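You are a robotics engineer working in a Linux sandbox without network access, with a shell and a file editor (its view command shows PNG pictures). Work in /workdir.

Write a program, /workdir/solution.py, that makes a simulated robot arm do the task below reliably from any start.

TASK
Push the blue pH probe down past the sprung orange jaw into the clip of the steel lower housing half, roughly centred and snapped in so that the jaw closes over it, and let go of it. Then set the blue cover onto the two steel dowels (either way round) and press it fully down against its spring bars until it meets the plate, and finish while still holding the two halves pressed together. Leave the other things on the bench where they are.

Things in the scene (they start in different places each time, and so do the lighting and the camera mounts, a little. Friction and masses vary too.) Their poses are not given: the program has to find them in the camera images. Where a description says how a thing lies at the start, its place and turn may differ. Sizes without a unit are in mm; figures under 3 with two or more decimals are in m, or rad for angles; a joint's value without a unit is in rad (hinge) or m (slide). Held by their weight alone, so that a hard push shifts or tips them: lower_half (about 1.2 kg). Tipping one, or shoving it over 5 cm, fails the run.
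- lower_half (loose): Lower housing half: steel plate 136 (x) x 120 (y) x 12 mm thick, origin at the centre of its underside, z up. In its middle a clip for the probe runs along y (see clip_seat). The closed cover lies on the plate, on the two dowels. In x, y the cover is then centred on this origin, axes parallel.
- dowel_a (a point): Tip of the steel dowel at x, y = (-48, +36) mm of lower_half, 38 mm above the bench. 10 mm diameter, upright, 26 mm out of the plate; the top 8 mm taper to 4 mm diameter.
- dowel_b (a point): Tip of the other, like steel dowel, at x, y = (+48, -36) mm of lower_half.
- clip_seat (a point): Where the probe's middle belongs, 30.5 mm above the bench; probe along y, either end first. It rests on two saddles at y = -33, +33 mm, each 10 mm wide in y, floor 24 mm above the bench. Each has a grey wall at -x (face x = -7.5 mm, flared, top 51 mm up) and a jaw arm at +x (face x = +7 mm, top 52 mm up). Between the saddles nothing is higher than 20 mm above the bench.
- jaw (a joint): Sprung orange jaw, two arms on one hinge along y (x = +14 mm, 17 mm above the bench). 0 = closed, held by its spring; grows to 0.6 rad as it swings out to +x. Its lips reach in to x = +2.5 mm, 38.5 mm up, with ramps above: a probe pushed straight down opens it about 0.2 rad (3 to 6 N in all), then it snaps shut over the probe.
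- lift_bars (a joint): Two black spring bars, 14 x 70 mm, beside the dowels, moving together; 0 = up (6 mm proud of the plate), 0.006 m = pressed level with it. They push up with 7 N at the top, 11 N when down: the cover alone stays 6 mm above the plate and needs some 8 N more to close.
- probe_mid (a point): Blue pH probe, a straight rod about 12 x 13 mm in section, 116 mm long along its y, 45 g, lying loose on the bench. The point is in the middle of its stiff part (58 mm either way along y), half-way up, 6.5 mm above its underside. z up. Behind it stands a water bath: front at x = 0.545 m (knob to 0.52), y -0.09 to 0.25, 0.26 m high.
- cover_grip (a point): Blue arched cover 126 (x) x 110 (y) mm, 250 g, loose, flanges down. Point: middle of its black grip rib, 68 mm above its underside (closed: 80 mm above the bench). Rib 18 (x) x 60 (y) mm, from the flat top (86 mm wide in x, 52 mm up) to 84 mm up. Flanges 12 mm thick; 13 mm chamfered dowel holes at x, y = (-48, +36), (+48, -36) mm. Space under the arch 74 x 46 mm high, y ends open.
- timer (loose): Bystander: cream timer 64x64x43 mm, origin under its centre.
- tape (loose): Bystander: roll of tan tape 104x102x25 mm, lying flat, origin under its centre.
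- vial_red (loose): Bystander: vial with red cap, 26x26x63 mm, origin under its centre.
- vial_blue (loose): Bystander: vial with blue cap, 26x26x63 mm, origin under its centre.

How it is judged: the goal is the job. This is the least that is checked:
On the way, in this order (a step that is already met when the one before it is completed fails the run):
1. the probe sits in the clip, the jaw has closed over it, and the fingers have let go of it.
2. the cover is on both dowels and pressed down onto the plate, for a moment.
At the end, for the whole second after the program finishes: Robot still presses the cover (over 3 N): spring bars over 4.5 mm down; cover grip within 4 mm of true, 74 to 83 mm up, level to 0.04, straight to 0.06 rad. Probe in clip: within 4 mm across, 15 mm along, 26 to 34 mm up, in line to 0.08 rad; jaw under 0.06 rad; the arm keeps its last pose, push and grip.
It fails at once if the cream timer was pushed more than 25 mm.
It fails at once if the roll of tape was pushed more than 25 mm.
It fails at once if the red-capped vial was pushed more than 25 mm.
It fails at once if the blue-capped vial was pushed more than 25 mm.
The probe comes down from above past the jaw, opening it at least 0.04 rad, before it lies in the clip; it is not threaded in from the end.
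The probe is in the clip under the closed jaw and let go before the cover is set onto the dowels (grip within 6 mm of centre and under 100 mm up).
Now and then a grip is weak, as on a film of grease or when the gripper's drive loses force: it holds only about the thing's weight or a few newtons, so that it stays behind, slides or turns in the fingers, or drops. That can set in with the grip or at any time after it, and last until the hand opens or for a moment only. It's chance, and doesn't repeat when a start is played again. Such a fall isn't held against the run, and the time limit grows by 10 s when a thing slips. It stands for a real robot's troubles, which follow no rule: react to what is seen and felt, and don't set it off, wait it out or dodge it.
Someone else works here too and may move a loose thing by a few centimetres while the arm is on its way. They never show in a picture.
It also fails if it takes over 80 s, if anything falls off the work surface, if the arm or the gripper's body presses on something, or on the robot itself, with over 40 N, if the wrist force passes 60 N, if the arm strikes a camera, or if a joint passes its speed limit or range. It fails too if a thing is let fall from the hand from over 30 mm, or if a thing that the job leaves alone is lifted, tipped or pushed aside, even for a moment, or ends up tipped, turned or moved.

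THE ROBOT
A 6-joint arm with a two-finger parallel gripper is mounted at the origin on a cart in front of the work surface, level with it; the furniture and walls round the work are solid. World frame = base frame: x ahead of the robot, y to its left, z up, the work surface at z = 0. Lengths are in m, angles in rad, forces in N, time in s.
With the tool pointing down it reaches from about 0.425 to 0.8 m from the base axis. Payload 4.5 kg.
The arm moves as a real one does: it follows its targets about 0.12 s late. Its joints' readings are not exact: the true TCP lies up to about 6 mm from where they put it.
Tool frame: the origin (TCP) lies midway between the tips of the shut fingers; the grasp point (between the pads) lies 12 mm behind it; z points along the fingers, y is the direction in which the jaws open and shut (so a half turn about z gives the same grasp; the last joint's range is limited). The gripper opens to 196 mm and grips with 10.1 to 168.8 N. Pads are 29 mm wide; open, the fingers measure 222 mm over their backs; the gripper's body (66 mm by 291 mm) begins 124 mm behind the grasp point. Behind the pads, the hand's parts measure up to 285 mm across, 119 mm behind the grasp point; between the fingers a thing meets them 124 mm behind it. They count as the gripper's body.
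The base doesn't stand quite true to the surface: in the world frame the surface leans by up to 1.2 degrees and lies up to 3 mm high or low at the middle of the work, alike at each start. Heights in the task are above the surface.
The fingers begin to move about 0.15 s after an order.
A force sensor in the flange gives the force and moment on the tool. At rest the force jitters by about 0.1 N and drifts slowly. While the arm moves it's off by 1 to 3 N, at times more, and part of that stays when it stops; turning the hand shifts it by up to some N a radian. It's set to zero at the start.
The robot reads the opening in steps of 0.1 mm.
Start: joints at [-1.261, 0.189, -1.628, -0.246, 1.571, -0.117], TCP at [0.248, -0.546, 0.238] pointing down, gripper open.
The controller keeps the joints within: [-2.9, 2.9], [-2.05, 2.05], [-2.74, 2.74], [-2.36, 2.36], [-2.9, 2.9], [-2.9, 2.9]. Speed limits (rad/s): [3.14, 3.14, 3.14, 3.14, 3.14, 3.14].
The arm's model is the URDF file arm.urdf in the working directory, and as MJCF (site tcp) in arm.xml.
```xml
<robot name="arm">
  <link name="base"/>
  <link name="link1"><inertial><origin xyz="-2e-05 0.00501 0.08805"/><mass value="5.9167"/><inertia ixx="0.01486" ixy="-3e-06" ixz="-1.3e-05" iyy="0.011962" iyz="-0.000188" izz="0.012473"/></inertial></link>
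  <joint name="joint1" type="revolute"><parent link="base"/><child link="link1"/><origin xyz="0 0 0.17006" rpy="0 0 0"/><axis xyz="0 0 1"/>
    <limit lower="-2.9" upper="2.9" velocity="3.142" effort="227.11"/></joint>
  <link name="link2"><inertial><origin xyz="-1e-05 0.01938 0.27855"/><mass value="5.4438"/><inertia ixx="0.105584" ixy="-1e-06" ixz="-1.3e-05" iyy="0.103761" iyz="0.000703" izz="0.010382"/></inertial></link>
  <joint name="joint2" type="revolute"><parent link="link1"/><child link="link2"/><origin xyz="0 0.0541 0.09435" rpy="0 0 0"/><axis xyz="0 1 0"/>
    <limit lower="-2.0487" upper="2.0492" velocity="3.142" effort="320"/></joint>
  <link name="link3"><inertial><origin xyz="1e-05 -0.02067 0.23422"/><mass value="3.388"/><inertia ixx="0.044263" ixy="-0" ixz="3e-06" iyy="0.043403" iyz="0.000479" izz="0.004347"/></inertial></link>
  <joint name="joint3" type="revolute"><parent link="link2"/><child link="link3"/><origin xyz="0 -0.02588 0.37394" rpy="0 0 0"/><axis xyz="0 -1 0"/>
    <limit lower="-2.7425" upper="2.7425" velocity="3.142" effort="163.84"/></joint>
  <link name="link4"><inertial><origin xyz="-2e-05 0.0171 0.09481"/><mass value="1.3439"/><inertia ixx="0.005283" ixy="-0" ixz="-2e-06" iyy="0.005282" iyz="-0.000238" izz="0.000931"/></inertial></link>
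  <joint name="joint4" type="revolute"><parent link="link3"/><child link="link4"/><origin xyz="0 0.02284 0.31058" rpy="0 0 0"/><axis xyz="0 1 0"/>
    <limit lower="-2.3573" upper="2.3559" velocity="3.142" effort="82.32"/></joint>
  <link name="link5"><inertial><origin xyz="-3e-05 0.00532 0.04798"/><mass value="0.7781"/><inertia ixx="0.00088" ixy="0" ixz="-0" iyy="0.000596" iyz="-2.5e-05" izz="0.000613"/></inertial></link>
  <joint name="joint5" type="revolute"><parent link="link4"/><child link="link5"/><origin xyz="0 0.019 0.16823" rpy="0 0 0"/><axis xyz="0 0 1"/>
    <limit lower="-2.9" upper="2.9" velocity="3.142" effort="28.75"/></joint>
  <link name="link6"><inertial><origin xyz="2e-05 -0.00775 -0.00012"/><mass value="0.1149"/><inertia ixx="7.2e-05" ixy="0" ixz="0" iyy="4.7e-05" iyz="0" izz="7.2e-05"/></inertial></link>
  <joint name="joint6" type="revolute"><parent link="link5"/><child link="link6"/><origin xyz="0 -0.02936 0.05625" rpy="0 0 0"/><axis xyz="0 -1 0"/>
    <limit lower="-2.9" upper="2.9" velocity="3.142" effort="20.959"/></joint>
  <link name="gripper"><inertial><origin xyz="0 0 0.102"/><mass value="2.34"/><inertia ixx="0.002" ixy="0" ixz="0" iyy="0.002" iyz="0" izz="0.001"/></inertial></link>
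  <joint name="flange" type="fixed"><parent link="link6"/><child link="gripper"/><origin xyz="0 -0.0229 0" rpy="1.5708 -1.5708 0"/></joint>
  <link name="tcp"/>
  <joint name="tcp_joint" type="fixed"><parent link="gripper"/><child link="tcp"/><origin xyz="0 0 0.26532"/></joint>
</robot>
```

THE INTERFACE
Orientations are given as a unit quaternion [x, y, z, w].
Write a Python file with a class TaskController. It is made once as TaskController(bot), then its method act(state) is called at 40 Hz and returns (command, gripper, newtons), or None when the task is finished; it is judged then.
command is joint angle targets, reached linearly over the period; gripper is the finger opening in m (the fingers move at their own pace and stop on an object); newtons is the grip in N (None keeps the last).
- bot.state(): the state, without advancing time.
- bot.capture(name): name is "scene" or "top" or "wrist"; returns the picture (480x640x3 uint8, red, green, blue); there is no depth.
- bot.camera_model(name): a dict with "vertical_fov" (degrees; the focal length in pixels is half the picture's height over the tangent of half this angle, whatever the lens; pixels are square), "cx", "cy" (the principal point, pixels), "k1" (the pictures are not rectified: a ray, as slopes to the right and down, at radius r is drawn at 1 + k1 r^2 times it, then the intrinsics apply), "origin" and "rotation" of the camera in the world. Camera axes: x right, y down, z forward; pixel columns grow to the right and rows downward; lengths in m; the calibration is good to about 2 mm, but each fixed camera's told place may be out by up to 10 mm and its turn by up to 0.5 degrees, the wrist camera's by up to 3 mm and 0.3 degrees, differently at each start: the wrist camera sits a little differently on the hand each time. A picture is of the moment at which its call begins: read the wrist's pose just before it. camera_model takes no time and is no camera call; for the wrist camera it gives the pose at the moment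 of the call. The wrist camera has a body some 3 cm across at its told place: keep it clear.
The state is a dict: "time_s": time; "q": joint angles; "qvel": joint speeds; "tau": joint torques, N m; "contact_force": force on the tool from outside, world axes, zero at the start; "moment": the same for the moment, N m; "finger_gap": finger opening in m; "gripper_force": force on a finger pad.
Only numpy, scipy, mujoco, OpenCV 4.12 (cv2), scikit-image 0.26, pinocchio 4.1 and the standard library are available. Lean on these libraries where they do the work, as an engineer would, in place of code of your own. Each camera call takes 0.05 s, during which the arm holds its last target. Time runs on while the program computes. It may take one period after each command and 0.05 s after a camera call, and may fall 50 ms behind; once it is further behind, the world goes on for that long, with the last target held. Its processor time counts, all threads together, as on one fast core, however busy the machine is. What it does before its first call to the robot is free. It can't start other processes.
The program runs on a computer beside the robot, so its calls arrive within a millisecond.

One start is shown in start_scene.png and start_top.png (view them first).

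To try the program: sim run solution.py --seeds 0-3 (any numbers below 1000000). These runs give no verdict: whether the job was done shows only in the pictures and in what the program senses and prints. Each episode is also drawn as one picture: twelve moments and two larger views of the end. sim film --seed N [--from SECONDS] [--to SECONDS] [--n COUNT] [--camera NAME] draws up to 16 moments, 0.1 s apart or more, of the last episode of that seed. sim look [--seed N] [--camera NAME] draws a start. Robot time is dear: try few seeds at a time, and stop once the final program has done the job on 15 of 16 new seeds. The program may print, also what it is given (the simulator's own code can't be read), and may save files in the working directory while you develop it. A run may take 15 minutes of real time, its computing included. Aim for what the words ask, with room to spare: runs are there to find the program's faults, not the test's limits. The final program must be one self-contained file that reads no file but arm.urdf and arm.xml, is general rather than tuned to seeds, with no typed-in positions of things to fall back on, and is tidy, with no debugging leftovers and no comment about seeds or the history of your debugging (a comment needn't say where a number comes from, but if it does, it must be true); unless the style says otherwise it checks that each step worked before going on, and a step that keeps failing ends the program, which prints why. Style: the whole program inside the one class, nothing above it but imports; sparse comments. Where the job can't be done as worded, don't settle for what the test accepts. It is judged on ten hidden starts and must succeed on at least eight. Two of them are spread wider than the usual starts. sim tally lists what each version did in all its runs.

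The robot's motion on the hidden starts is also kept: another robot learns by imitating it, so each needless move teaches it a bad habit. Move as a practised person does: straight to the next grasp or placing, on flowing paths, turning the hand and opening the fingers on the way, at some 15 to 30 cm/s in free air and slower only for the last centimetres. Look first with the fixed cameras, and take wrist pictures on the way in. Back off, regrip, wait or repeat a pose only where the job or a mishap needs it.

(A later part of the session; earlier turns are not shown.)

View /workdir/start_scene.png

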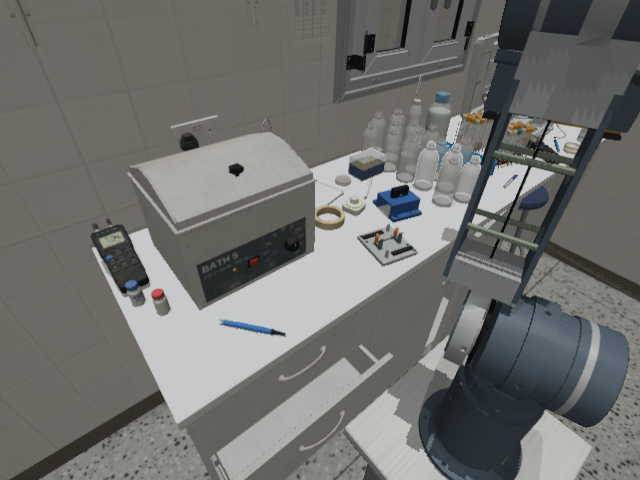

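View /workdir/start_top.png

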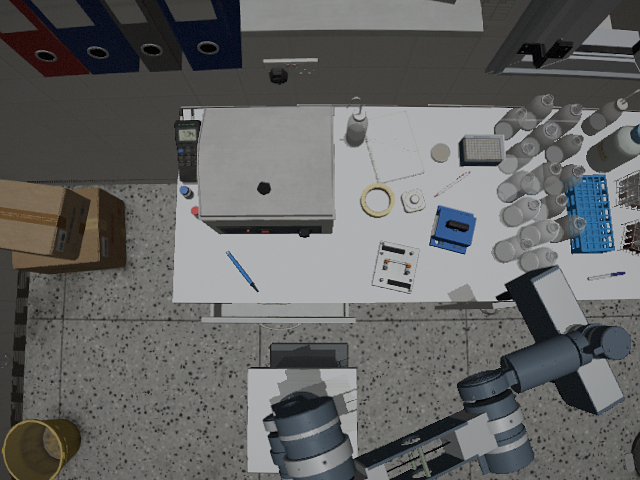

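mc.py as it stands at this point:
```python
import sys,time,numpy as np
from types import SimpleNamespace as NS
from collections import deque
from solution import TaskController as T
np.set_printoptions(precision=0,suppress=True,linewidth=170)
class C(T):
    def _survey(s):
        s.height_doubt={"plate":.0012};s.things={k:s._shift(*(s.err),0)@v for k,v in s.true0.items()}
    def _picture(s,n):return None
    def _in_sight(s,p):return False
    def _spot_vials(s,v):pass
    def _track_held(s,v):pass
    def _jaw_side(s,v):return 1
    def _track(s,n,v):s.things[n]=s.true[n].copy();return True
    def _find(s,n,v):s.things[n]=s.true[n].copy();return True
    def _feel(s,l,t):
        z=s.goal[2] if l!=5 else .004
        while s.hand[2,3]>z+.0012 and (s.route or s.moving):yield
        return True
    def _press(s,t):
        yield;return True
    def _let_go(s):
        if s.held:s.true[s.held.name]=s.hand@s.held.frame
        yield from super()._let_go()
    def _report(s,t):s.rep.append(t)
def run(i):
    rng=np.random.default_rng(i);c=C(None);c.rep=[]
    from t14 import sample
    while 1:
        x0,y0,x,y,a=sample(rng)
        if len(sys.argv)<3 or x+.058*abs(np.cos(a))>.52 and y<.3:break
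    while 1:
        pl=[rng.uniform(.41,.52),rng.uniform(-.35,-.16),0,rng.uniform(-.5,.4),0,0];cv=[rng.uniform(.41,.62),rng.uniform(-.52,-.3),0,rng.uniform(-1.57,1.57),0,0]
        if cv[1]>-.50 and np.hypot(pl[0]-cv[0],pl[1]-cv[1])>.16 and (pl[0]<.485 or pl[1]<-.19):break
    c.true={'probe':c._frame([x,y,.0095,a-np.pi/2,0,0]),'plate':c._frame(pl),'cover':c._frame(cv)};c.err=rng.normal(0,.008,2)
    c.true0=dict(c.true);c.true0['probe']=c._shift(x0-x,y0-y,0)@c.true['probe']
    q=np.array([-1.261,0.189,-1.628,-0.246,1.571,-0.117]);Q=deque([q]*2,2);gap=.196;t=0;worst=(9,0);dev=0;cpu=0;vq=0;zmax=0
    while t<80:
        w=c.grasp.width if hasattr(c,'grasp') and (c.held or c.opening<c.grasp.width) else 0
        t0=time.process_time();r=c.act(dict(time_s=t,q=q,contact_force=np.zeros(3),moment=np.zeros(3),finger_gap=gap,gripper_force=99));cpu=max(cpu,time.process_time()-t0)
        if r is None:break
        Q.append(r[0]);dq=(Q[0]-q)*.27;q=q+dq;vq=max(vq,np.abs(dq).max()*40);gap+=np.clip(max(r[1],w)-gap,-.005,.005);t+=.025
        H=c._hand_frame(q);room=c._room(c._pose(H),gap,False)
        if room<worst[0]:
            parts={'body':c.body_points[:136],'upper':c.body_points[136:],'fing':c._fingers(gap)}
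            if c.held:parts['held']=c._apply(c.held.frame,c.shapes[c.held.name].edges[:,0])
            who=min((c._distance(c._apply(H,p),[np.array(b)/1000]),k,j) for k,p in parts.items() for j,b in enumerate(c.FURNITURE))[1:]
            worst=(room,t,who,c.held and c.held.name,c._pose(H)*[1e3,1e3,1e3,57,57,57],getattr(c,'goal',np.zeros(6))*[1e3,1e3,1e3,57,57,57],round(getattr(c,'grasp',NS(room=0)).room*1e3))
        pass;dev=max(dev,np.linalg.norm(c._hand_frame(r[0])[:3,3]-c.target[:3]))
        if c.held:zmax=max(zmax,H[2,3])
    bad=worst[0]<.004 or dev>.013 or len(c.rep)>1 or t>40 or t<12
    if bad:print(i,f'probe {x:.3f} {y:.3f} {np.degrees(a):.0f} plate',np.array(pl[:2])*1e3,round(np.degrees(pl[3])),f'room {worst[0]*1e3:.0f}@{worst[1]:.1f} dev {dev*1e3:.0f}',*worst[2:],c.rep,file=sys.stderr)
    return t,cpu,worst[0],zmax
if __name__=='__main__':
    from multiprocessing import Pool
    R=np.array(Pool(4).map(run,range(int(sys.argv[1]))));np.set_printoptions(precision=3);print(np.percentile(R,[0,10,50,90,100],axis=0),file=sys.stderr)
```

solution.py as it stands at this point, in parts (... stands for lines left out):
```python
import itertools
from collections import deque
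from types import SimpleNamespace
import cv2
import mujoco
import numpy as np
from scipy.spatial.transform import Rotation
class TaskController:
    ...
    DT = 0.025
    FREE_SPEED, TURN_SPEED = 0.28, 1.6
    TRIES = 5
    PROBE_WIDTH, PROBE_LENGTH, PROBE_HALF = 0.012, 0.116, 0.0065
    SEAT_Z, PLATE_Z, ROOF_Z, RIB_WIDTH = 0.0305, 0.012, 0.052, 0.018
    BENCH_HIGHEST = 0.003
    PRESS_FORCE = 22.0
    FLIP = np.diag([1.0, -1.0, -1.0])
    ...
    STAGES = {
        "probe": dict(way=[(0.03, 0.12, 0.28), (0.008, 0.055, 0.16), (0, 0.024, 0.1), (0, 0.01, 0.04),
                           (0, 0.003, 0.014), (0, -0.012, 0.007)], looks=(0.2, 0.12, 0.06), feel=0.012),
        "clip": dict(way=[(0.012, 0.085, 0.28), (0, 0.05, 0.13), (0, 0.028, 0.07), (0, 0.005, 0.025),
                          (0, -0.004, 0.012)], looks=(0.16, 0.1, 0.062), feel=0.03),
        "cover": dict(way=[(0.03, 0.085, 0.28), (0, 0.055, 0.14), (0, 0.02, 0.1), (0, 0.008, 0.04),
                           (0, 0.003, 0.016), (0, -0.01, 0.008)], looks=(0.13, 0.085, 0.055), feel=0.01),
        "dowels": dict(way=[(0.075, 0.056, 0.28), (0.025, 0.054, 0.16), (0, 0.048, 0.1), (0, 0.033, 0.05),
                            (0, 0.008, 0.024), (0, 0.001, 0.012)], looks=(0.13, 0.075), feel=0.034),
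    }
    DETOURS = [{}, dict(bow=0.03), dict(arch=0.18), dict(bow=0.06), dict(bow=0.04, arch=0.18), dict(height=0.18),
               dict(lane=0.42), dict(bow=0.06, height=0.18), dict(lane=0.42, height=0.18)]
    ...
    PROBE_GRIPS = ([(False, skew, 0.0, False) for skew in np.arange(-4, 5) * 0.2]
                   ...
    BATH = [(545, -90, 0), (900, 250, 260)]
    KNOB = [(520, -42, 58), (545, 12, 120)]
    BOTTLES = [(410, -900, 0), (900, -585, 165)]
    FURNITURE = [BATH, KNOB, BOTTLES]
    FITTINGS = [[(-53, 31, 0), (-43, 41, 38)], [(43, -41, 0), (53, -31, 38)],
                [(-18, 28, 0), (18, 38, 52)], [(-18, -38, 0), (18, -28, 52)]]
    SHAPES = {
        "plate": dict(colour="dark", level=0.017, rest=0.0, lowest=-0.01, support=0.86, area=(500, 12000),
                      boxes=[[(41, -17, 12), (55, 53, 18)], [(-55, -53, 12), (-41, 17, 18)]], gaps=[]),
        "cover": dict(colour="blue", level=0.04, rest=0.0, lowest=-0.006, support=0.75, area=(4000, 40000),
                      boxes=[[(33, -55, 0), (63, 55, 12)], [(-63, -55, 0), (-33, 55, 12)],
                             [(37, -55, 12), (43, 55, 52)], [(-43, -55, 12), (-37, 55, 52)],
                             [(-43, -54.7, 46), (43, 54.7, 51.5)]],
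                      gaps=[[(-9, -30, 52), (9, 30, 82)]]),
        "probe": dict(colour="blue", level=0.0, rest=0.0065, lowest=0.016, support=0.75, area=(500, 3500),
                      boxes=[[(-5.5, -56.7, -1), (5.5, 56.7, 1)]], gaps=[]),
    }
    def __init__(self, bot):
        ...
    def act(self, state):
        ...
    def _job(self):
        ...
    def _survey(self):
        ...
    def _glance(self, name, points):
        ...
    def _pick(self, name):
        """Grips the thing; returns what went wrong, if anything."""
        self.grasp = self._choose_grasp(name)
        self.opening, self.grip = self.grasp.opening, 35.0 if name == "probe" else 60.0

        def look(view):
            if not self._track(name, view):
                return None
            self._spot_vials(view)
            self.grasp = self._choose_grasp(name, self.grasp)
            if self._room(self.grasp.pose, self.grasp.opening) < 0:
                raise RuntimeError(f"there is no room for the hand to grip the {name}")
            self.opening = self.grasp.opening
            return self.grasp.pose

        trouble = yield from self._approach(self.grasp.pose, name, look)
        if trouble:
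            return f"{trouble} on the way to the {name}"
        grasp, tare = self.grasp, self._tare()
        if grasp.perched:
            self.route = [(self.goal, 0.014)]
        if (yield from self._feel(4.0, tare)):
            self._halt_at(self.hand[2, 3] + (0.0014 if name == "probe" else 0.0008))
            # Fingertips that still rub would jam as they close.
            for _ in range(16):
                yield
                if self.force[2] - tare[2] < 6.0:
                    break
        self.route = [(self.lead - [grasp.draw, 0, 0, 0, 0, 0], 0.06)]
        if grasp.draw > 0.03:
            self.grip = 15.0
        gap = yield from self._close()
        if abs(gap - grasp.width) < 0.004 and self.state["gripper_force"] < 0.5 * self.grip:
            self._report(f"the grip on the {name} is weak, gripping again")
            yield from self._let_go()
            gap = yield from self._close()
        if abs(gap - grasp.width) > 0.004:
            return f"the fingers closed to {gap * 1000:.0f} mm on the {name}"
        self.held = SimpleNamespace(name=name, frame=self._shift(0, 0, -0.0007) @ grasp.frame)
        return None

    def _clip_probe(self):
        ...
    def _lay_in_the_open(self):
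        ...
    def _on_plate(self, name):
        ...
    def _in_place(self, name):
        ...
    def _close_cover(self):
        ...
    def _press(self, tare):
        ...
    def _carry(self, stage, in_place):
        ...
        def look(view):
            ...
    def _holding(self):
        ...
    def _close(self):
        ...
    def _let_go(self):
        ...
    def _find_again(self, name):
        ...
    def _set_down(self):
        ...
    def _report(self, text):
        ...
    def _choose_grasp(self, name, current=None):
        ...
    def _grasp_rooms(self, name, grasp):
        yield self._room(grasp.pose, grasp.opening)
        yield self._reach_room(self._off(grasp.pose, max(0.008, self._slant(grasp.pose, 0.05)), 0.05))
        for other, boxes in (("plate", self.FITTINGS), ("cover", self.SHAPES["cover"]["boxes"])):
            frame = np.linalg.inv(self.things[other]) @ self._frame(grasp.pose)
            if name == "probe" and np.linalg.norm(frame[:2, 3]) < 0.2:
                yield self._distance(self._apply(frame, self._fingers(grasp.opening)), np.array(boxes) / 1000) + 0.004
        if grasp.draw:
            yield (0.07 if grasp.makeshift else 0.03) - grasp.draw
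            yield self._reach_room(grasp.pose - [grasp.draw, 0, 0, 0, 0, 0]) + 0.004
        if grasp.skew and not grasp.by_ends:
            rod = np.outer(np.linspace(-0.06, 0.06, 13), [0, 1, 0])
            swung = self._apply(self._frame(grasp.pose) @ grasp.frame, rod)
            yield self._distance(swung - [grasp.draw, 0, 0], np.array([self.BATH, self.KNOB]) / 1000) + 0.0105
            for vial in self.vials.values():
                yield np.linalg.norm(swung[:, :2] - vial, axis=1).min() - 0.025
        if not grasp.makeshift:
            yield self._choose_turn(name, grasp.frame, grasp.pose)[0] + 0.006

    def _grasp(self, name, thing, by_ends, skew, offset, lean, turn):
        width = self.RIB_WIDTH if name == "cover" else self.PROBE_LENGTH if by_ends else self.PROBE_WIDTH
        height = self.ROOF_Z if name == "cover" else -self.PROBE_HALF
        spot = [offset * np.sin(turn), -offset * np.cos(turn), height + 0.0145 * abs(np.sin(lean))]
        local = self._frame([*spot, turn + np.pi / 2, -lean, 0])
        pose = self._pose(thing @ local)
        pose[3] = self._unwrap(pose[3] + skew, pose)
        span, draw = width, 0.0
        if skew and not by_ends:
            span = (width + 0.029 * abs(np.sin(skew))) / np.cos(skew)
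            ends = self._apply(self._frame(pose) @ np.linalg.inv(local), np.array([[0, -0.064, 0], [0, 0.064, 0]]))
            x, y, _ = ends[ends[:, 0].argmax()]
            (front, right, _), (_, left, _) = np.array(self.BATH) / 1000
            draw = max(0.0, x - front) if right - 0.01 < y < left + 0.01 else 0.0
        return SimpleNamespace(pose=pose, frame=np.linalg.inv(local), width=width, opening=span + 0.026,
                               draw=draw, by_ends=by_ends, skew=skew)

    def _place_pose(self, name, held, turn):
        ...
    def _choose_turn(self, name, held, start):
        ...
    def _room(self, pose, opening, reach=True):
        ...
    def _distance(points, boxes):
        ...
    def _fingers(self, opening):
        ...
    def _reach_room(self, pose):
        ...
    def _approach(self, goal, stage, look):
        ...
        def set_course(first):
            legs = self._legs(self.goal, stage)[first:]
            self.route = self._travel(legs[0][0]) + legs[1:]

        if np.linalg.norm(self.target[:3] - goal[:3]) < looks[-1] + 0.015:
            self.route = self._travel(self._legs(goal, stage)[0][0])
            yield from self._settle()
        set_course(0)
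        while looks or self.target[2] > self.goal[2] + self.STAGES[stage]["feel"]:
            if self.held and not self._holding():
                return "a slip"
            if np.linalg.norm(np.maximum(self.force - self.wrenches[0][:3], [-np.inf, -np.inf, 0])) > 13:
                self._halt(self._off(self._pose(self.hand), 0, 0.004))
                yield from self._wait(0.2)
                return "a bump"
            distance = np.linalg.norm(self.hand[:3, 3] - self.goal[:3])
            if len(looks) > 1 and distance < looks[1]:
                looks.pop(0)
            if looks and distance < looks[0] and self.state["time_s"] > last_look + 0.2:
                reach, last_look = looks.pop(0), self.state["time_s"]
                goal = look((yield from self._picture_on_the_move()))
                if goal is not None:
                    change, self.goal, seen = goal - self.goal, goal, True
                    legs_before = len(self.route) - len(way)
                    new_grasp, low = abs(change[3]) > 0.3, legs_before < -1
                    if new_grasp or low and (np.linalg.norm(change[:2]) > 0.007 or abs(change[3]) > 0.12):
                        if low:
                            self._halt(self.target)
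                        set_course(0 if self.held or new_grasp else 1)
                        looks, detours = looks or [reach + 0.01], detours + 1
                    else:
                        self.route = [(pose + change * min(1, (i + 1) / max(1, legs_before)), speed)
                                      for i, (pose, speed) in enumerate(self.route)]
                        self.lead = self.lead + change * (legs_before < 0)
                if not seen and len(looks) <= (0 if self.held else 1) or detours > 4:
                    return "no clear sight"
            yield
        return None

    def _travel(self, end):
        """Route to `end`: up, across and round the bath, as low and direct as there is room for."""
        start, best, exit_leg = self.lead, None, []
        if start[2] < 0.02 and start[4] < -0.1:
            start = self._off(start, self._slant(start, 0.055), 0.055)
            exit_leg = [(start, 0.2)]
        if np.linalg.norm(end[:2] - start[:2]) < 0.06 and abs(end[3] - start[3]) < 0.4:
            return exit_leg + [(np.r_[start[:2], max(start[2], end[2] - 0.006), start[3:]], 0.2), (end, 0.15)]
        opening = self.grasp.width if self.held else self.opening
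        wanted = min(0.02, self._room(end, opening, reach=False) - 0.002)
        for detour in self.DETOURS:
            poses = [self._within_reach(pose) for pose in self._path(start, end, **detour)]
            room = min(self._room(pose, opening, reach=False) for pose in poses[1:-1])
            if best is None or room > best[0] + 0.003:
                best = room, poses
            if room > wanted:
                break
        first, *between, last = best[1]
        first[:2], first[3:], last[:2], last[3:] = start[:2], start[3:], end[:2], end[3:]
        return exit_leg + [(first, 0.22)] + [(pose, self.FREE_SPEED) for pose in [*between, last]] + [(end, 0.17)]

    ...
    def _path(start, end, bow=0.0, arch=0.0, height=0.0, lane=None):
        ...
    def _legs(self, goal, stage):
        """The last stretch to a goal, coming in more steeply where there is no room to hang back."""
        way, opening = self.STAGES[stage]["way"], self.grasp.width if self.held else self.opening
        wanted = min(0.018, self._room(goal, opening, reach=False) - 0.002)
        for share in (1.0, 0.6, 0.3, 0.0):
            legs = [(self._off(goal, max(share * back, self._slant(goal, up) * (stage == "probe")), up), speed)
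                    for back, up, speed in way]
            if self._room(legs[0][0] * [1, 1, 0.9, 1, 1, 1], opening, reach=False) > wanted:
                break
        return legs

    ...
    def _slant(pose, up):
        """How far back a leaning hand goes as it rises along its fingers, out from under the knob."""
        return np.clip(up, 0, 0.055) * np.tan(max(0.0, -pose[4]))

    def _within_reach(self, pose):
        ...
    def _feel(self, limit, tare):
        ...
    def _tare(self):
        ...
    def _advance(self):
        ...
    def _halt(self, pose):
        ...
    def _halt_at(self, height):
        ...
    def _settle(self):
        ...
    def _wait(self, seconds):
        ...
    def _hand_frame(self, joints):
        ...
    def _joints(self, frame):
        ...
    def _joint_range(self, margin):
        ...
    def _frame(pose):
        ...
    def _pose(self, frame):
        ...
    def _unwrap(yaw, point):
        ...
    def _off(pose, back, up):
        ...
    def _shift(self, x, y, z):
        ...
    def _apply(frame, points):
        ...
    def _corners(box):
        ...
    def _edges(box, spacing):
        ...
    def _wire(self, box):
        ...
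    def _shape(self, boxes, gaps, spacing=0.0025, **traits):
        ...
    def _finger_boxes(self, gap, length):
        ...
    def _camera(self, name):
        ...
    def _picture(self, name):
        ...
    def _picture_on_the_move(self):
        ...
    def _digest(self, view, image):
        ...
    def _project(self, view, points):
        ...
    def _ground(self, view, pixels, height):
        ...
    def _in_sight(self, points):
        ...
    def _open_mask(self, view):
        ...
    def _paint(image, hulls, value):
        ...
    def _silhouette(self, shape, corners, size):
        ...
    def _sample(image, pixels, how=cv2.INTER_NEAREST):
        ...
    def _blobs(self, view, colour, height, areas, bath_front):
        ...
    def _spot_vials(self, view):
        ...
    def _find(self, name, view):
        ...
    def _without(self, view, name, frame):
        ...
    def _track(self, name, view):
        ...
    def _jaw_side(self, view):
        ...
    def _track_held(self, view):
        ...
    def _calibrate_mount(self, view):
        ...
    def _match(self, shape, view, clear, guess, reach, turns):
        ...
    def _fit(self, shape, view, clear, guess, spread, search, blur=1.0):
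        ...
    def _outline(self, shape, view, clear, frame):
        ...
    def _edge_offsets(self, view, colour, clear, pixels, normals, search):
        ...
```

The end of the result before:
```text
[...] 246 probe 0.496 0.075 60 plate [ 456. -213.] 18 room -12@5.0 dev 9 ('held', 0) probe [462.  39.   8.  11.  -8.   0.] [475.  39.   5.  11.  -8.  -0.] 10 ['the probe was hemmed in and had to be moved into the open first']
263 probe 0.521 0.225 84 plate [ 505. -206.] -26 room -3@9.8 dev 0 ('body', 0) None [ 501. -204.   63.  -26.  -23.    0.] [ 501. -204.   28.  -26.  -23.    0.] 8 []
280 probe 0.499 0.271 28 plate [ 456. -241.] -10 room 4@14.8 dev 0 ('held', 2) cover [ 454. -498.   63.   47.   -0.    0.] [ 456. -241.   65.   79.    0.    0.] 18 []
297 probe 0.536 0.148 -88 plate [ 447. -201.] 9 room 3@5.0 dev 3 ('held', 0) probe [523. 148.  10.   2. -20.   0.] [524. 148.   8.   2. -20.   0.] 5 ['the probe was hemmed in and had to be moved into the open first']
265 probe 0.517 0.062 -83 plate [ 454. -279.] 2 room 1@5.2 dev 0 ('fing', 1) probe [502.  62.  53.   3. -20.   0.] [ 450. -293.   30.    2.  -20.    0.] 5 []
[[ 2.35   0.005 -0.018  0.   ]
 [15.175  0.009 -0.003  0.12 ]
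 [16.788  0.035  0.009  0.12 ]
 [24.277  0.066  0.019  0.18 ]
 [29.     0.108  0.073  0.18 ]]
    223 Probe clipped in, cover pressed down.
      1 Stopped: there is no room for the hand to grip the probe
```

```bash
cd /workdir && cat > e7.py <<'EOF'
exec(open('ed.py').read())
R('''            if self._room(self.grasp.pose, self.grasp.opening) < 0:
                raise RuntimeError(f"there is no room for the hand to grip the {name}")
''','')
R('''                    change, self.goal, seen = goal - self.goal, goal, True
''','''                    if self._room(goal, self._width()) < -0.002:
                        raise RuntimeError(f"there is no room for the hand at the {stage}")
                    change, self.goal, seen = goal - self.goal, goal, True
''')
R('''                        self.route = [(pose + change * min(1, (i + 1) / max(1, legs_before)), speed)
                                      for i, (pose, speed) in enumerate(self.route)]
                        self.lead = self.lead + change * (legs_before < 0)
''','''                        self._bend_route(self._legs(goal, stage), change)
''')
R('''    def _travel(self, end):''','''    def _bend_route(self, legs, change):
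        """Eases the route over to the last legs of a goal that has moved by `change`."""
        before = len(self.route) - len(legs)
        if before < 0:
            self.route, self.lead = legs[-before:], self.lead + change
        else:
            shift = legs[0][0] - self.route[before][0]
            self.route = [(pose + shift * (i + 1) / before, speed)
                          for i, (pose, speed) in enumerate(self.route[:before])] + legs

    def _width(self):
        return self.grasp.width if self.held else self.opening

    def _travel(self, end):''')
R('''        opening = self.grasp.width if self.held else self.opening
''','''        opening = self._width()
''')
R('''["way"], self.grasp.width if self.held else self.opening''','''["way"], self._width()''')
R("np.clip(up, 0, 0.055)","max(0.0, up)")
R('''        if grasp.draw > 0.03:
            self.grip = 15.0
        gap = yield from self._close()
''','''        if grasp.makeshift and grasp.draw:
            self.grip = 15.0
        gap = yield from self._close()
        while self.route:
            yield
''')
R('''            yield (0.07 if grasp.makeshift else 0.03) - grasp.draw
            yield self._reach_room(grasp.pose - [grasp.draw, 0, 0, 0, 0, 0]) + 0.004
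        if grasp.skew and not grasp.by_ends:
            rod = np.outer(np.linspace(-0.06, 0.06, 13), [0, 1, 0])
            swung = self._apply(self._frame(grasp.pose) @ grasp.frame, rod)
            yield self._distance(swung - [grasp.draw, 0, 0], np.array([self.BATH, self.KNOB]) / 1000) + 0.0105
            for vial in self.vials.values():
                yield np.linalg.norm(swung[:, :2] - vial, axis=1).min() - 0.025
''','''            yield self._reach_room(grasp.pose - [grasp.draw, 0, 0, 0, 0, 0]) + 0.004
        if grasp.skew and not grasp.by_ends:
            yield (0.07 if grasp.makeshift else 0.03) - grasp.draw
            for vial in self.vials.values():
                yield np.linalg.norm(grasp.rod - vial, axis=1).min() - 0.025
''')
R('''        span, draw = width, 0.0
        if skew and not by_ends:
            span = (width + 0.029 * abs(np.sin(skew))) / np.cos(skew)
            ends = self._apply(self._frame(pose) @ np.linalg.inv(local), np.array([[0, -0.064, 0], [0, 0.064, 0]]))
            x, y, _ = ends[ends[:, 0].argmax()]
            (front, right, _), (_, left, _) = np.array(self.BATH) / 1000
            draw = max(0.0, x - front) if right - 0.01 < y < left + 0.01 else 0.0
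        return SimpleNamespace(pose=pose, frame=np.linalg.inv(local), width=width, opening=span + 0.026,
                               draw=draw, by_ends=by_ends, skew=skew)
''','''        grasp = SimpleNamespace(pose=pose, frame=np.linalg.inv(local), width=width, opening=width + 0.026,
                                by_ends=by_ends, skew=skew, draw=0.0)
        if name == "probe" and not by_ends:
            # The hand draws back as it closes, by as much as the gripped rod would reach into bath or knob.
            grasp.opening = (width + 0.029 * abs(np.sin(skew))) / np.cos(skew) + 0.026
            axis = np.outer(np.linspace(-0.064, 0.064, 17), [0, 1, 0])
            grasp.rod = self._apply(self._frame(pose) @ grasp.frame, axis)[:, :2]
            for (front, right, _), (_, left, _) in np.array([self.BATH, self.KNOB]) / 1000:
                x, y = grasp.rod.T
                grasp.draw = (x - front)[(y > right - 0.01) & (y < left + 0.01)].max(initial=grasp.draw)
        return grasp
''')
W()
m=open('mc.py').read()
m=m.replace("        if room<worst[0]:","        if room<worst[0] and not(c.held and c.held.name=='probe' and H[2,3]<.02):")
m=m.replace("if s.held:s.true[s.held.name]=s.hand@s.held.frame","if s.held:p=s._pose(s.hand@s.held.frame);p[4:]=0;p[2]=max(p[2],.0095) if p[2]>.02 else .0095;s.true[s.held.name]=s._frame(p)")
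m=m.replace(",c.rep,file",",len(c.rep),file")
open('mc.py','w').write(m)
EOF
python e7.py; OMP_NUM_THREADS=1 python mc.py 400 2>&1 >d/mc.out| cut -c1-230; sort d/mc.out | uniq -c;  OMP_NUM_THREADS=1 python mc.py 300 hard 2>&1 >d/mc.out| cut -c1-230; sort d/mc.out | uniq -c
```

View /workdir/looks/top_13.png

```text
0 probe 0.512 0.058 -83 plate [ 477. -211.] -1 room 3@3.1 dev 3 ('fing', 1) None [493.  55.  50.   7. -20.   0.] [507.  57.   8.   7. -20.   0.] 7 0
27 probe 0.503 0.057 -68 plate [ 411. -312.] -14 room 4@3.2 dev 0 ('fing', 1) None [490.  55.  43.  10. -20.   0.] [503.  57.   8.  10. -20.   0.] 7 1
29 probe 0.415 0.159 3 plate [ 413. -169.] 20 room 4@7.7 dev 3 ('body', 0) probe [ 416. -174.   89.  109.    0.    0.] [ 414. -169.   25.  109.    0.    0.] 22 0
13 probe 0.535 0.274 56 plate [ 478. -350.] 18 room 4@6.6 dev 1 ('held', 0) probe [536. 282. 121. -89.  -8.   0.] [ 476. -344.   27.  108.   -8.   -0.] 8 0
141 probe 0.480 0.314 -90 plate [ 419. -195.] 3 room 1@3.5 dev 0 ('body', 0) None [481. 287. 127.  88.   0.   0.] [480. 314.   3.  90.   0.   0.] 20 0
116 probe 0.416 0.287 82 plate [ 466. -236.] -13 room 4@3.3 dev 0 ('body', 0) None [419. 274. 130.  91.   4.  -0.] [416. 287.   4.  93.   4.   0.] 21 0
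170 probe 0.508 0.315 65 plate [ 430. -165.] -27 room 3@3.5 dev 0 ('body', 0) None [497. 298. 132.  85.   0.   0.] [508. 315.   3.  87.   0.   0.] 19 0
198 probe 0.510 0.268 -74 plate [ 505. -234.] -20 room 3@5.9 dev 2 ('held', 0) probe [503. 270.  23. -51. -12.   0.] [ 500. -243.   28.   70.  -12.    0.] 11 0
203 probe 0.521 0.084 -74 plate [ 478. -267.] 8 room -3@3.2 dev 1 ('fing', 1) None [503.  83.  57.   4. -20.  -0.] [521.  84.   8.   4. -20.   0.] -1 1
278 probe 0.478 0.074 86 plate [ 468. -198.] -25 room -4@8.8 dev 1 ('body', 0) None [ 471. -204.  117.  -26.   -8.    0.] [ 468. -198.   27.  -25.   -8.    0.] 12 0
206 probe 0.538 0.096 89 plate [ 486. -255.] 7 room -0@4.0 dev 1 ('fing', 1) None [524.  96.  15.  -1. -20.   0.] [526.  96.   8.  -1. -20.   0.] 1 1
238 probe 0.452 0.279 82 plate [ 439. -255.] -27 room 0@3.4 dev 0 ('body', 0) None [448. 271. 127.  90.   4.  -0.] [452. 279.   4.  92.   4.   0.] 10 0
215 probe 0.527 -0.004 89 plate [ 430. -203.] -18 room 3@5.0 dev 2 ('held', 1) probe [507.  -4.  53.  -1. -20.   0.] [ 428. -199.   30.  -18.  -13.    0.] 8 0
293 probe 0.412 0.284 74 plate [ 468. -171.] 3 room 3@3.3 dev 0 ('body', 0) None [412. 274. 132.  94.   0.   0.] [412. 284.   3.  96.   0.   0.] 16 0
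220 probe 0.476 0.343 63 plate [ 476. -191.] -3 room 3@3.5 dev 0 ('body', 0) None [477. 300. 132.  83.   0.   0.] [476. 343.   3.  85.   0.   0.] 30 0
339 probe 0.434 0.296 77 plate [ 431. -239.] -16 room 2@3.4 dev 0 ('body', 0) None [431. 286. 130.  86.   4.  -0.] [434. 296.   4.  88.   4.   0.] 18 0
399 probe 0.439 0.316 58 plate [ 510. -194.] -21 room 2@3.5 dev 0 ('body', 0) None [446. 312. 128.  78.   0.   0.] [439. 316.   3.  80.   0.   0.] 9 0
[[13.975  0.005 -0.004  0.119]
 [15.098  0.006  0.007  0.12 ]
 [16.275  0.021  0.017  0.12 ]
 [18.225  0.042  0.026  0.18 ]
 [25.375  0.108  0.05   0.18 ]]
    400 Probe clipped in, cover pressed down.
0 probe 0.530 0.266 -89 plate [ 414. -211.] -20 room 3@3.4 dev 0 ('fing', 0) None [504. 269. 182.  85.   0.   0.] [530. 266.   8.  -4. -20.   0.] 6 0
27 probe 0.503 0.057 -68 plate [ 411. -312.] -14 room 4@3.2 dev 0 ('fing', 1) None [490.  55.  43.  10. -20.   0.] [503.  57.   8.  10. -20.   0.] 7 1
49 probe 0.488 -0.015 50 plate [ 478. -269.] 7 room 4@4.8 dev 0 ('held', 1) probe [454. -57.  53.  49. -16.   0.] [461. -47.   7.  49. -16.   0.] 19 1
70 probe 0.502 0.217 56 plate [ 520. -251.] -21 room 1@7.7 dev 0 ('body', 0) probe [ 484. -220.  112.  -22.  -12.    0.] [ 520. -251.   28.  -21.  -12.    0.] 11 0
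13 probe 0.535 0.274 56 plate [ 478. -350.] 18 room 4@6.6 dev 1 ('held', 0) probe [536. 282. 121. -89.  -8.   0.] [ 476. -344.   27.  108.   -8.   -0.] 8 0
74 probe 0.537 0.296 78 plate [ 506. -230.] 15 room 3@6.6 dev 0 ('held', 0) probe [538. 304. 121. -91.  -8.   0.] [ 488. -234.   27.  105.   -8.    0.] 8 0
133 probe 0.507 0.064 -71 plate [ 509. -209.] -15 room 0@17.5 dev 0 ('body', 0) None [ 504. -218.  122.  -16.  -14.    0.] [ 505. -208.   26.  -15.  -15.    0.] 11 1
119 probe 0.481 0.033 -35 plate [ 419. -251.] -22 room 3@5.5 dev 1 ('held', 1) probe [470.  19. 117.   2.  -8.   0.] [ 411. -245.   27.   67.   -8.    0.] 10 0
104 probe 0.513 0.041 -82 plate [ 454. -294.] 9 room 3@3.1 dev 0 ('fing', 1) None [501.  40.  43.   4. -20.   0.] [513.  41.   8.   4. -20.   0.] 7 0
106 probe 0.517 0.126 69 plate [ 432. -288.] 23 room 2@4.8 dev 5 ('fing', 0) None [516. 126.   9.  -9. -20.   0.] [517. 126.   8.  -9. -20.  -0.] 1 1
126 probe 0.502 0.034 -71 plate [ 423. -212.] -4 room 1@3.0 dev 0 ('fing', 1) None [487.  30.  53.  14. -20.   0.] [502.  34.   8.  14. -20.   0.] 6 0
152 probe 0.517 -0.002 -70 plate [ 421. -267.] -14 room 3@4.3 dev 4 ('fing', 0) None [516.  -2.   9.   9. -20.   0.] [516.  -2.   8.   9. -20.   0.] 2 1
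112 probe 0.498 -0.003 58 plate [ 414. -258.] -3 room 2@5.3 dev 1 ('held', 1) probe [447. -44.  52.  42. -12.   0.] [476. -38.   6.  42. -12.   0.] 11 1
194 probe 0.519 0.168 78 plate [ 470. -186.] -19 room 0@18.1 dev 2 ('body', 0) None [ 479. -195.  126.  -20.   -6.    0.] [ 471. -186.   25.  -19.   -7.   -0.] 17 1
198 probe 0.510 0.268 -74 plate [ 505. -234.] -20 room 3@5.9 dev 2 ('held', 0) probe [503. 270.  23. -51. -12.   0.] [ 500. -243.   28.   70.  -12.    0.] 11 0
215 probe 0.527 -0.004 89 plate [ 430. -203.] -18 room 3@5.0 dev 2 ('held', 1) probe [507.  -4.  53.  -1. -20.   0.] [ 428. -199.   30.  -18.  -13.    0.] 8 0
180 probe 0.511 -0.015 -78 plate [ 516. -210.] -23 room 3@8.1 dev 3 ('body', 0) None [ 512. -209.   59.  -23.  -27.    0.] [ 512. -209.   29.  -23.  -27.    0.] 5 0
203 probe 0.521 0.084 -74 plate [ 478. -267.] 8 room -3@3.2 dev 1 ('fing', 1) None [503.  83.  57.   4. -20.  -0.] [521.  84.   8.   4. -20.   0.] -1 1
206 probe 0.538 0.096 89 plate [ 486. -255.] 7 room -0@4.0 dev 1 ('fing', 1) None [524.  96.  15.  -1. -20.   0.] [526.  96.   8.  -1. -20.   0.] 1 1
207 probe 0.509 0.085 -79 plate [ 452. -309.] 14 room 3@3.2 dev 5 ('fing', 1) None [497.  84.  43.   6. -20.   0.] [509.  85.   8.   6. -20.   0.] 7 0
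208 probe 0.508 0.054 -73 plate [ 414. -170.] 4 room 3@3.1 dev 3 ('fing', 1) None [498.  53.  44.   5. -16.   0.] [508.  54.   7.   5. -16.   0.] 6 1
285 probe 0.522 0.267 -82 plate [ 433. -189.] -25 room 0@6.3 dev 10 ('held', 0) probe [521. 270.  23. -70. -12.   0.] [ 421. -192.   28.   65.  -12.    0.] 10 0
250 probe 0.548 0.294 33 plate [ 506. -205.] -27 room 1@7.2 dev 0 ('held', 0) probe [ 550.  306.  122. -101.  -12.    0.] [ 508. -209.   28.   62.  -12.    0.] 7 0
244 probe 0.522 0.059 -87 plate [ 451. -268.] -9 room 0@5.2 dev 1 ('fing', 1) probe [507.  59.  53.  -1. -20.   0.] [ 450. -271.   30.   -8.  -20.   -0.] 5 0
295 probe 0.537 0.293 64 plate [ 462. -227.] -10 room 4@6.9 dev 0 ('held', 0) probe [538. 293. 121.  87.   4.   0.] [ 462. -220.   26.   79.    4.    0.] 11 0
280 probe 0.499 0.271 28 plate [ 456. -241.] -10 room 4@14.6 dev 0 ('held', 2) cover [ 454. -498.   63.   47.   -0.    0.] [ 456. -241.   65.   79.    0.    0.] 18 0
263 probe 0.521 0.225 84 plate [ 505. -206.] -26 room 9@5.2 dev 0 ('body', 0) None [516. 226.   9.  -6. -16.   0.] [516. 226.   7.  -6. -16.   0.] 8 0
265 probe 0.517 0.062 -83 plate [ 454. -279.] 2 room 1@5.2 dev 0 ('fing', 1) probe [502.  62.  53.   3. -20.   0.] [ 450. -293.   30.    2.  -20.    0.] 5 0
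[[ 7.15   0.005 -0.003  0.11 ]
 [15.198  0.008  0.004  0.12 ]
 [16.913  0.036  0.01   0.12 ]
 [24.22   0.075  0.019  0.18 ]
 [27.125  0.116  0.026  0.18 ]]
    299 Probe clipped in, cover pressed down.
      1 Stopped: there is no room for the hand at the clip
```

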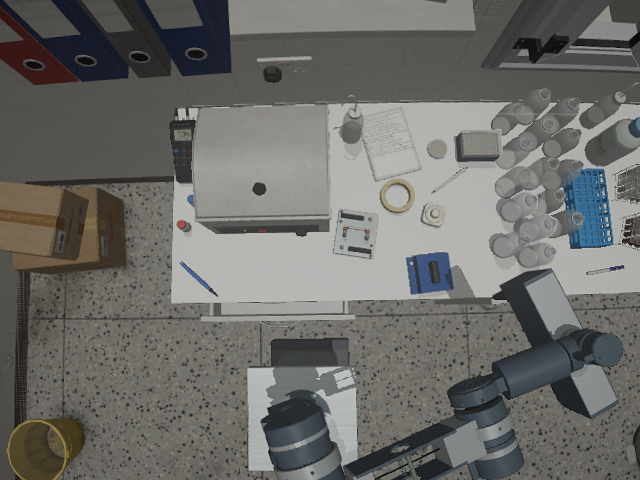

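```bash
cd /workdir && cat > t15.py <<'EOF'
import sys,numpy as np,mc
ot=mc.C._travel;ob=mc.C._bend_route
def show(s,tag):
    print(tag,round(s.state['time_s'],2),'lead',s.lead*[1e3,1e3,1e3,57,57,57])
def tr(s,end):
    r=ot(s,end)
    if s.state['time_s']<5:
        show(s,'travel');print('   ',[(round(p[1]*1e3),round(p[2]*1e3),round(s._room(p,s._width(),False)*1e3)) for p,_ in r[-8:]],r[-1][0]*[1e3,1e3,1e3,57,57,57])
    return r
def be(s,l,c):
    ob(s,l,c)
    if s.state['time_s']<5:
        show(s,'bend');print('   ',[(round(p[1]*1e3),round(p[2]*1e3),round(s._room(p,s._width(),False)*1e3)) for p,_ in s.route])
mc.C._travel=tr;mc.C._bend_route=be
ids=sys.argv[1:];sys.argv=sys.argv[:2]
for i in ids:print('==',i);mc.run(int(i))
EOF
python t15.py 141 238 339 220 2>&1 | cut -c1-250
```

```text
141 probe 0.480 0.314 -90 plate [ 419. -195.] 3 room 1@3.5 dev 0 ('body', 0) None [481. 287. 127.  88.   0.   0.] [480. 314.   3.  90.   0.   0.] 20 0
238 probe 0.452 0.279 82 plate [ 439. -255.] -27 room 0@3.4 dev 0 ('body', 0) None [448. 271. 127.  90.   4.  -0.] [452. 279.   4.  92.   4.   0.] 10 0
339 probe 0.434 0.296 77 plate [ 431. -239.] -16 room 2@3.4 dev 0 ('body', 0) None [431. 286. 130.  86.   4.  -0.] [434. 296.   4.  88.   4.   0.] 18 0
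220 probe 0.476 0.343 63 plate [ 476. -191.] -3 room 3@3.5 dev 0 ('body', 0) None [477. 300. 132.  83.   0.   0.] [476. 343.   3.  85.   0.   0.] 30 0
== 141
travel 0 lead [ 248. -546.  238.  -65.    0.    0.]
    [(180, 188, 17), (210, 186, 14), (240, 184, 13), (270, 182, 15), (301, 180, 37), (301, 180, 37), (301, 180, 37), (301, 123, 18)] [485. 301. 123.  90.   0.   0.]
travel 2.0 lead [399.  -8. 201.  33.   0.   0.]
    [(146, 180, 51), (172, 180, 51), (198, 180, 51), (224, 178, 47), (249, 171, 40), (275, 156, 27), (301, 123, 18), (301, 123, 18)] [485. 301. 123.  90.   0.   0.]
bend 3.22 lead [480. 285. 119.  90.   0.   0.]
    [(311, 58, 29), (314, 27, 20), (314, 13, 20), (314, 6, 20), (314, -9, 20)]
bend 3.55 lead [480. 309.  64.  90.   0.   0.]
    [(311, 58, 29), (314, 27, 20), (314, 13, 20), (314, 6, 20), (314, -9, 20)]
bend 3.9 lead [480. 314.  25.  90.   0.   0.]
    [(314, 13, 20), (314, 6, 20), (314, -9, 20)]
Probe clipped in, cover pressed down.
== 238
travel 0 lead [ 248. -546.  238.  -65.    0.    0.]
    [(163, 189, 16), (194, 186, 13), (225, 184, 12), (256, 182, 14), (287, 180, 27), (287, 180, 27), (287, 180, 27), (287, 124, 17)] [448. 287. 124.  92.   4.   0.]
travel 1.72 lead [361. -78. 206.  24.   2.   0.]
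    [(119, 180, 49), (147, 180, 49), (175, 179, 48), (203, 177, 46), (231, 170, 39), (259, 155, 25), (287, 124, 17), (287, 124, 17)] [448. 287. 124.  92.   4.   0.]
bend 3.05 lead [445. 275. 136.  90.   4.   0.]
    [(279, 124, 10), (279, 124, 10), (279, 59, 10), (279, 28, 10), (279, 14, 10), (279, 7, 10), (279, -8, 10)]
bend 3.42 lead [452. 279.  64.  92.   4.   0.]
    [(279, 59, 10), (279, 28, 10), (279, 14, 10), (279, 7, 10), (279, -8, 10)]
bend 3.75 lead [452. 279.  27.  92.   4.   0.]
    [(279, 14, 10), (279, 7, 10), (279, -8, 10)]
Probe clipped in, cover pressed down.
== 339
travel 0 lead [ 248. -546.  238.  -65.    0.    0.]
    [(112, 193, 52), (143, 191, 41), (174, 189, 35), (206, 186, 33), (237, 184, 32), (268, 182, 23), (300, 180, 32), (300, 124, 22)] [432. 300. 124.  88.   4.   0.]
travel 1.77 lead [354. -62. 205.  22.   2.   0.]
    [(133, 180, 49), (161, 180, 49), (189, 179, 48), (216, 177, 46), (244, 170, 39), (272, 154, 25), (300, 124, 22), (300, 124, 22)] [432. 300. 124.  88.   4.   0.]
bend 3.1 lead [430. 291. 133.  86.   4.   0.]
    [(296, 124, 18), (296, 124, 18), (296, 59, 18), (296, 28, 18), (296, 14, 18), (296, 7, 18), (296, -8, 18)]
bend 3.47 lead [434. 296.  62.  88.   4.   0.]
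    [(296, 59, 18), (296, 28, 18), (296, 14, 18), (296, 7, 18), (296, -8, 18)]
bend 3.8 lead [434. 296.  26.  88.   4.   0.]
    [(296, 14, 18), (296, 7, 18), (296, -8, 18)]
Probe clipped in, cover pressed down.
== 220
travel 0 lead [ 248. -546.  238.  -65.    0.    0.]
    [(187, 188, 19), (217, 186, 16), (248, 184, 14), (279, 182, 17), (309, 180, 37), (309, 180, 37), (309, 180, 37), (309, 123, 16)] [485. 309. 123.  85.   0.   0.]
travel 1.95 lead [394. -21. 203.  27.   0.   0.]
    [(144, 180, 51), (172, 180, 51), (199, 180, 49), (227, 178, 41), (254, 171, 34), (282, 156, 27), (309, 123, 16), (309, 123, 16)] [485. 309. 123.  85.   0.   0.]
bend 3.17 lead [483. 300. 134.  84.   0.   0.]
    [(313, 123, 19), (313, 123, 19), (335, 58, 38), (343, 27, 45), (343, 13, 45), (343, 6, 45), (343, -9, 45)]
bend 3.6 lead [475. 334.  61.  85.   0.   0.]
    [(335, 58, 38), (343, 27, 45), (343, 13, 45), (343, 6, 45), (343, -9, 45)]
bend 3.92 lead [476. 343.  26.  85.   0.   0.]
    [(343, 13, 45), (343, 6, 45), (343, -9, 45)]
Probe clipped in, cover pressed down.
```

```bash
cd /workdir && cat > e8.py <<'EOF'
exec(open('ed.py').read())
R('''            room = min(self._room(pose, opening, reach=False) for pose in poses[1:-1])
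''','''            chain = np.array([*poses, end])
            rounded = (chain[:-2] + chain[1:-1] + chain[2:]) / 3
            room = min(self._room(pose, opening, reach=False) for pose in rounded)
''')
W()
m=open('mc.py').read()
m=m.replace("pl=[rng.uniform(.41,.52),rng.uniform(-.35,-.16),0,rng.uniform(-.5,.4),0,0]","pl=[rng.uniform(.41,.55),rng.uniform(-.35,-.15),0,rng.uniform(-.45,.35),0,0]")
m=m.replace("(pl[0]<.485 or pl[1]<-.19)","(pl[0]<.46 or pl[1]<-.175)")
open('mc.py','w').write(m)
EOF
python e8.py; OMP_NUM_THREADS=1 python mc.py 600 2>&1 >d/mc.out| cut -c1-230; sort d/mc.out | uniq -c
```

```text
0 probe 0.512 0.058 -83 plate [ 495. -204.] -1 room 3@3.2 dev 2 ('fing', 1) None [495.  56.  42.   7. -20.   0.] [507.  57.   8.   7. -20.   0.] 7 0
13 probe 0.535 0.274 56 plate [ 496. -349.] 16 room 4@6.6 dev 1 ('held', 0) probe [536. 282. 121. -89.  -8.   0.] [ 494. -344.   27.  105.   -8.    0.] 8 0
27 probe 0.503 0.057 -68 plate [ 411. -310.] -12 room 4@3.2 dev 0 ('fing', 1) None [490.  55.  43.  10. -20.   0.] [503.  57.   8.  10. -20.   0.] 7 1
198 probe 0.510 0.268 -74 plate [ 531. -228.] -18 room 3@5.9 dev 3 ('held', 0) probe [503. 270.  23. -51. -12.   0.] [ 526. -237.   28.   72.  -12.    0.] 11 0
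203 probe 0.521 0.084 -74 plate [ 497. -262.] 7 room -3@3.2 dev 1 ('fing', 1) None [503.  83.  57.   4. -20.  -0.] [521.  84.   8.   4. -20.   0.] -1 1
206 probe 0.538 0.096 89 plate [ 524. -238.] -7 room -0@4.0 dev 2 ('fing', 1) None [524.  96.  15.  -1. -20.   0.] [526.  96.   8.  -1. -20.   0.] 1 1
215 probe 0.527 -0.004 89 plate [ 435. -195.] -17 room 3@5.0 dev 1 ('held', 1) probe [507.  -4.  53.  -1. -20.   0.] [ 433. -192.   30.  -16.  -13.   -0.] 8 0
550 probe 0.438 0.298 86 plate [ 442. -154.] 19 room 3@10.4 dev 7 ('body', 0) None [ 443. -154.   28.  108.   -8.    0.] [ 443. -154.   27.  108.   -8.   -0.] 14 0
514 probe 0.510 0.238 -61 plate [ 438. -175.] -15 room 3@6.0 dev 3 ('held', 0) probe [490. 274.  45. -60.  -4.   0.] [490. 274.   4. -60.  -4.   0.] 18 1
487 probe 0.449 0.064 68 plate [ 491. -190.] -25 room 3@8.5 dev 0 ('body', 0) None [ 492. -191.   58.  -24.  -19.    0.] [ 492. -190.   28.  -24.  -19.    0.] 11 0
493 probe 0.502 -0.006 61 plate [ 422. -304.] 8 room 2@5.5 dev 0 ('held', 1) probe [451. -49.  53.  45. -12.   0.] [482. -43.   6.  45. -12.  -0.] 7 1
[[14.025  0.005 -0.003  0.119]
 [15.1    0.006  0.008  0.12 ]
 [16.425  0.021  0.018  0.12 ]
 [18.305  0.045  0.025  0.18 ]
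 [26.225  0.11   0.05   0.181]]
    600 Probe clipped in, cover pressed down.
```

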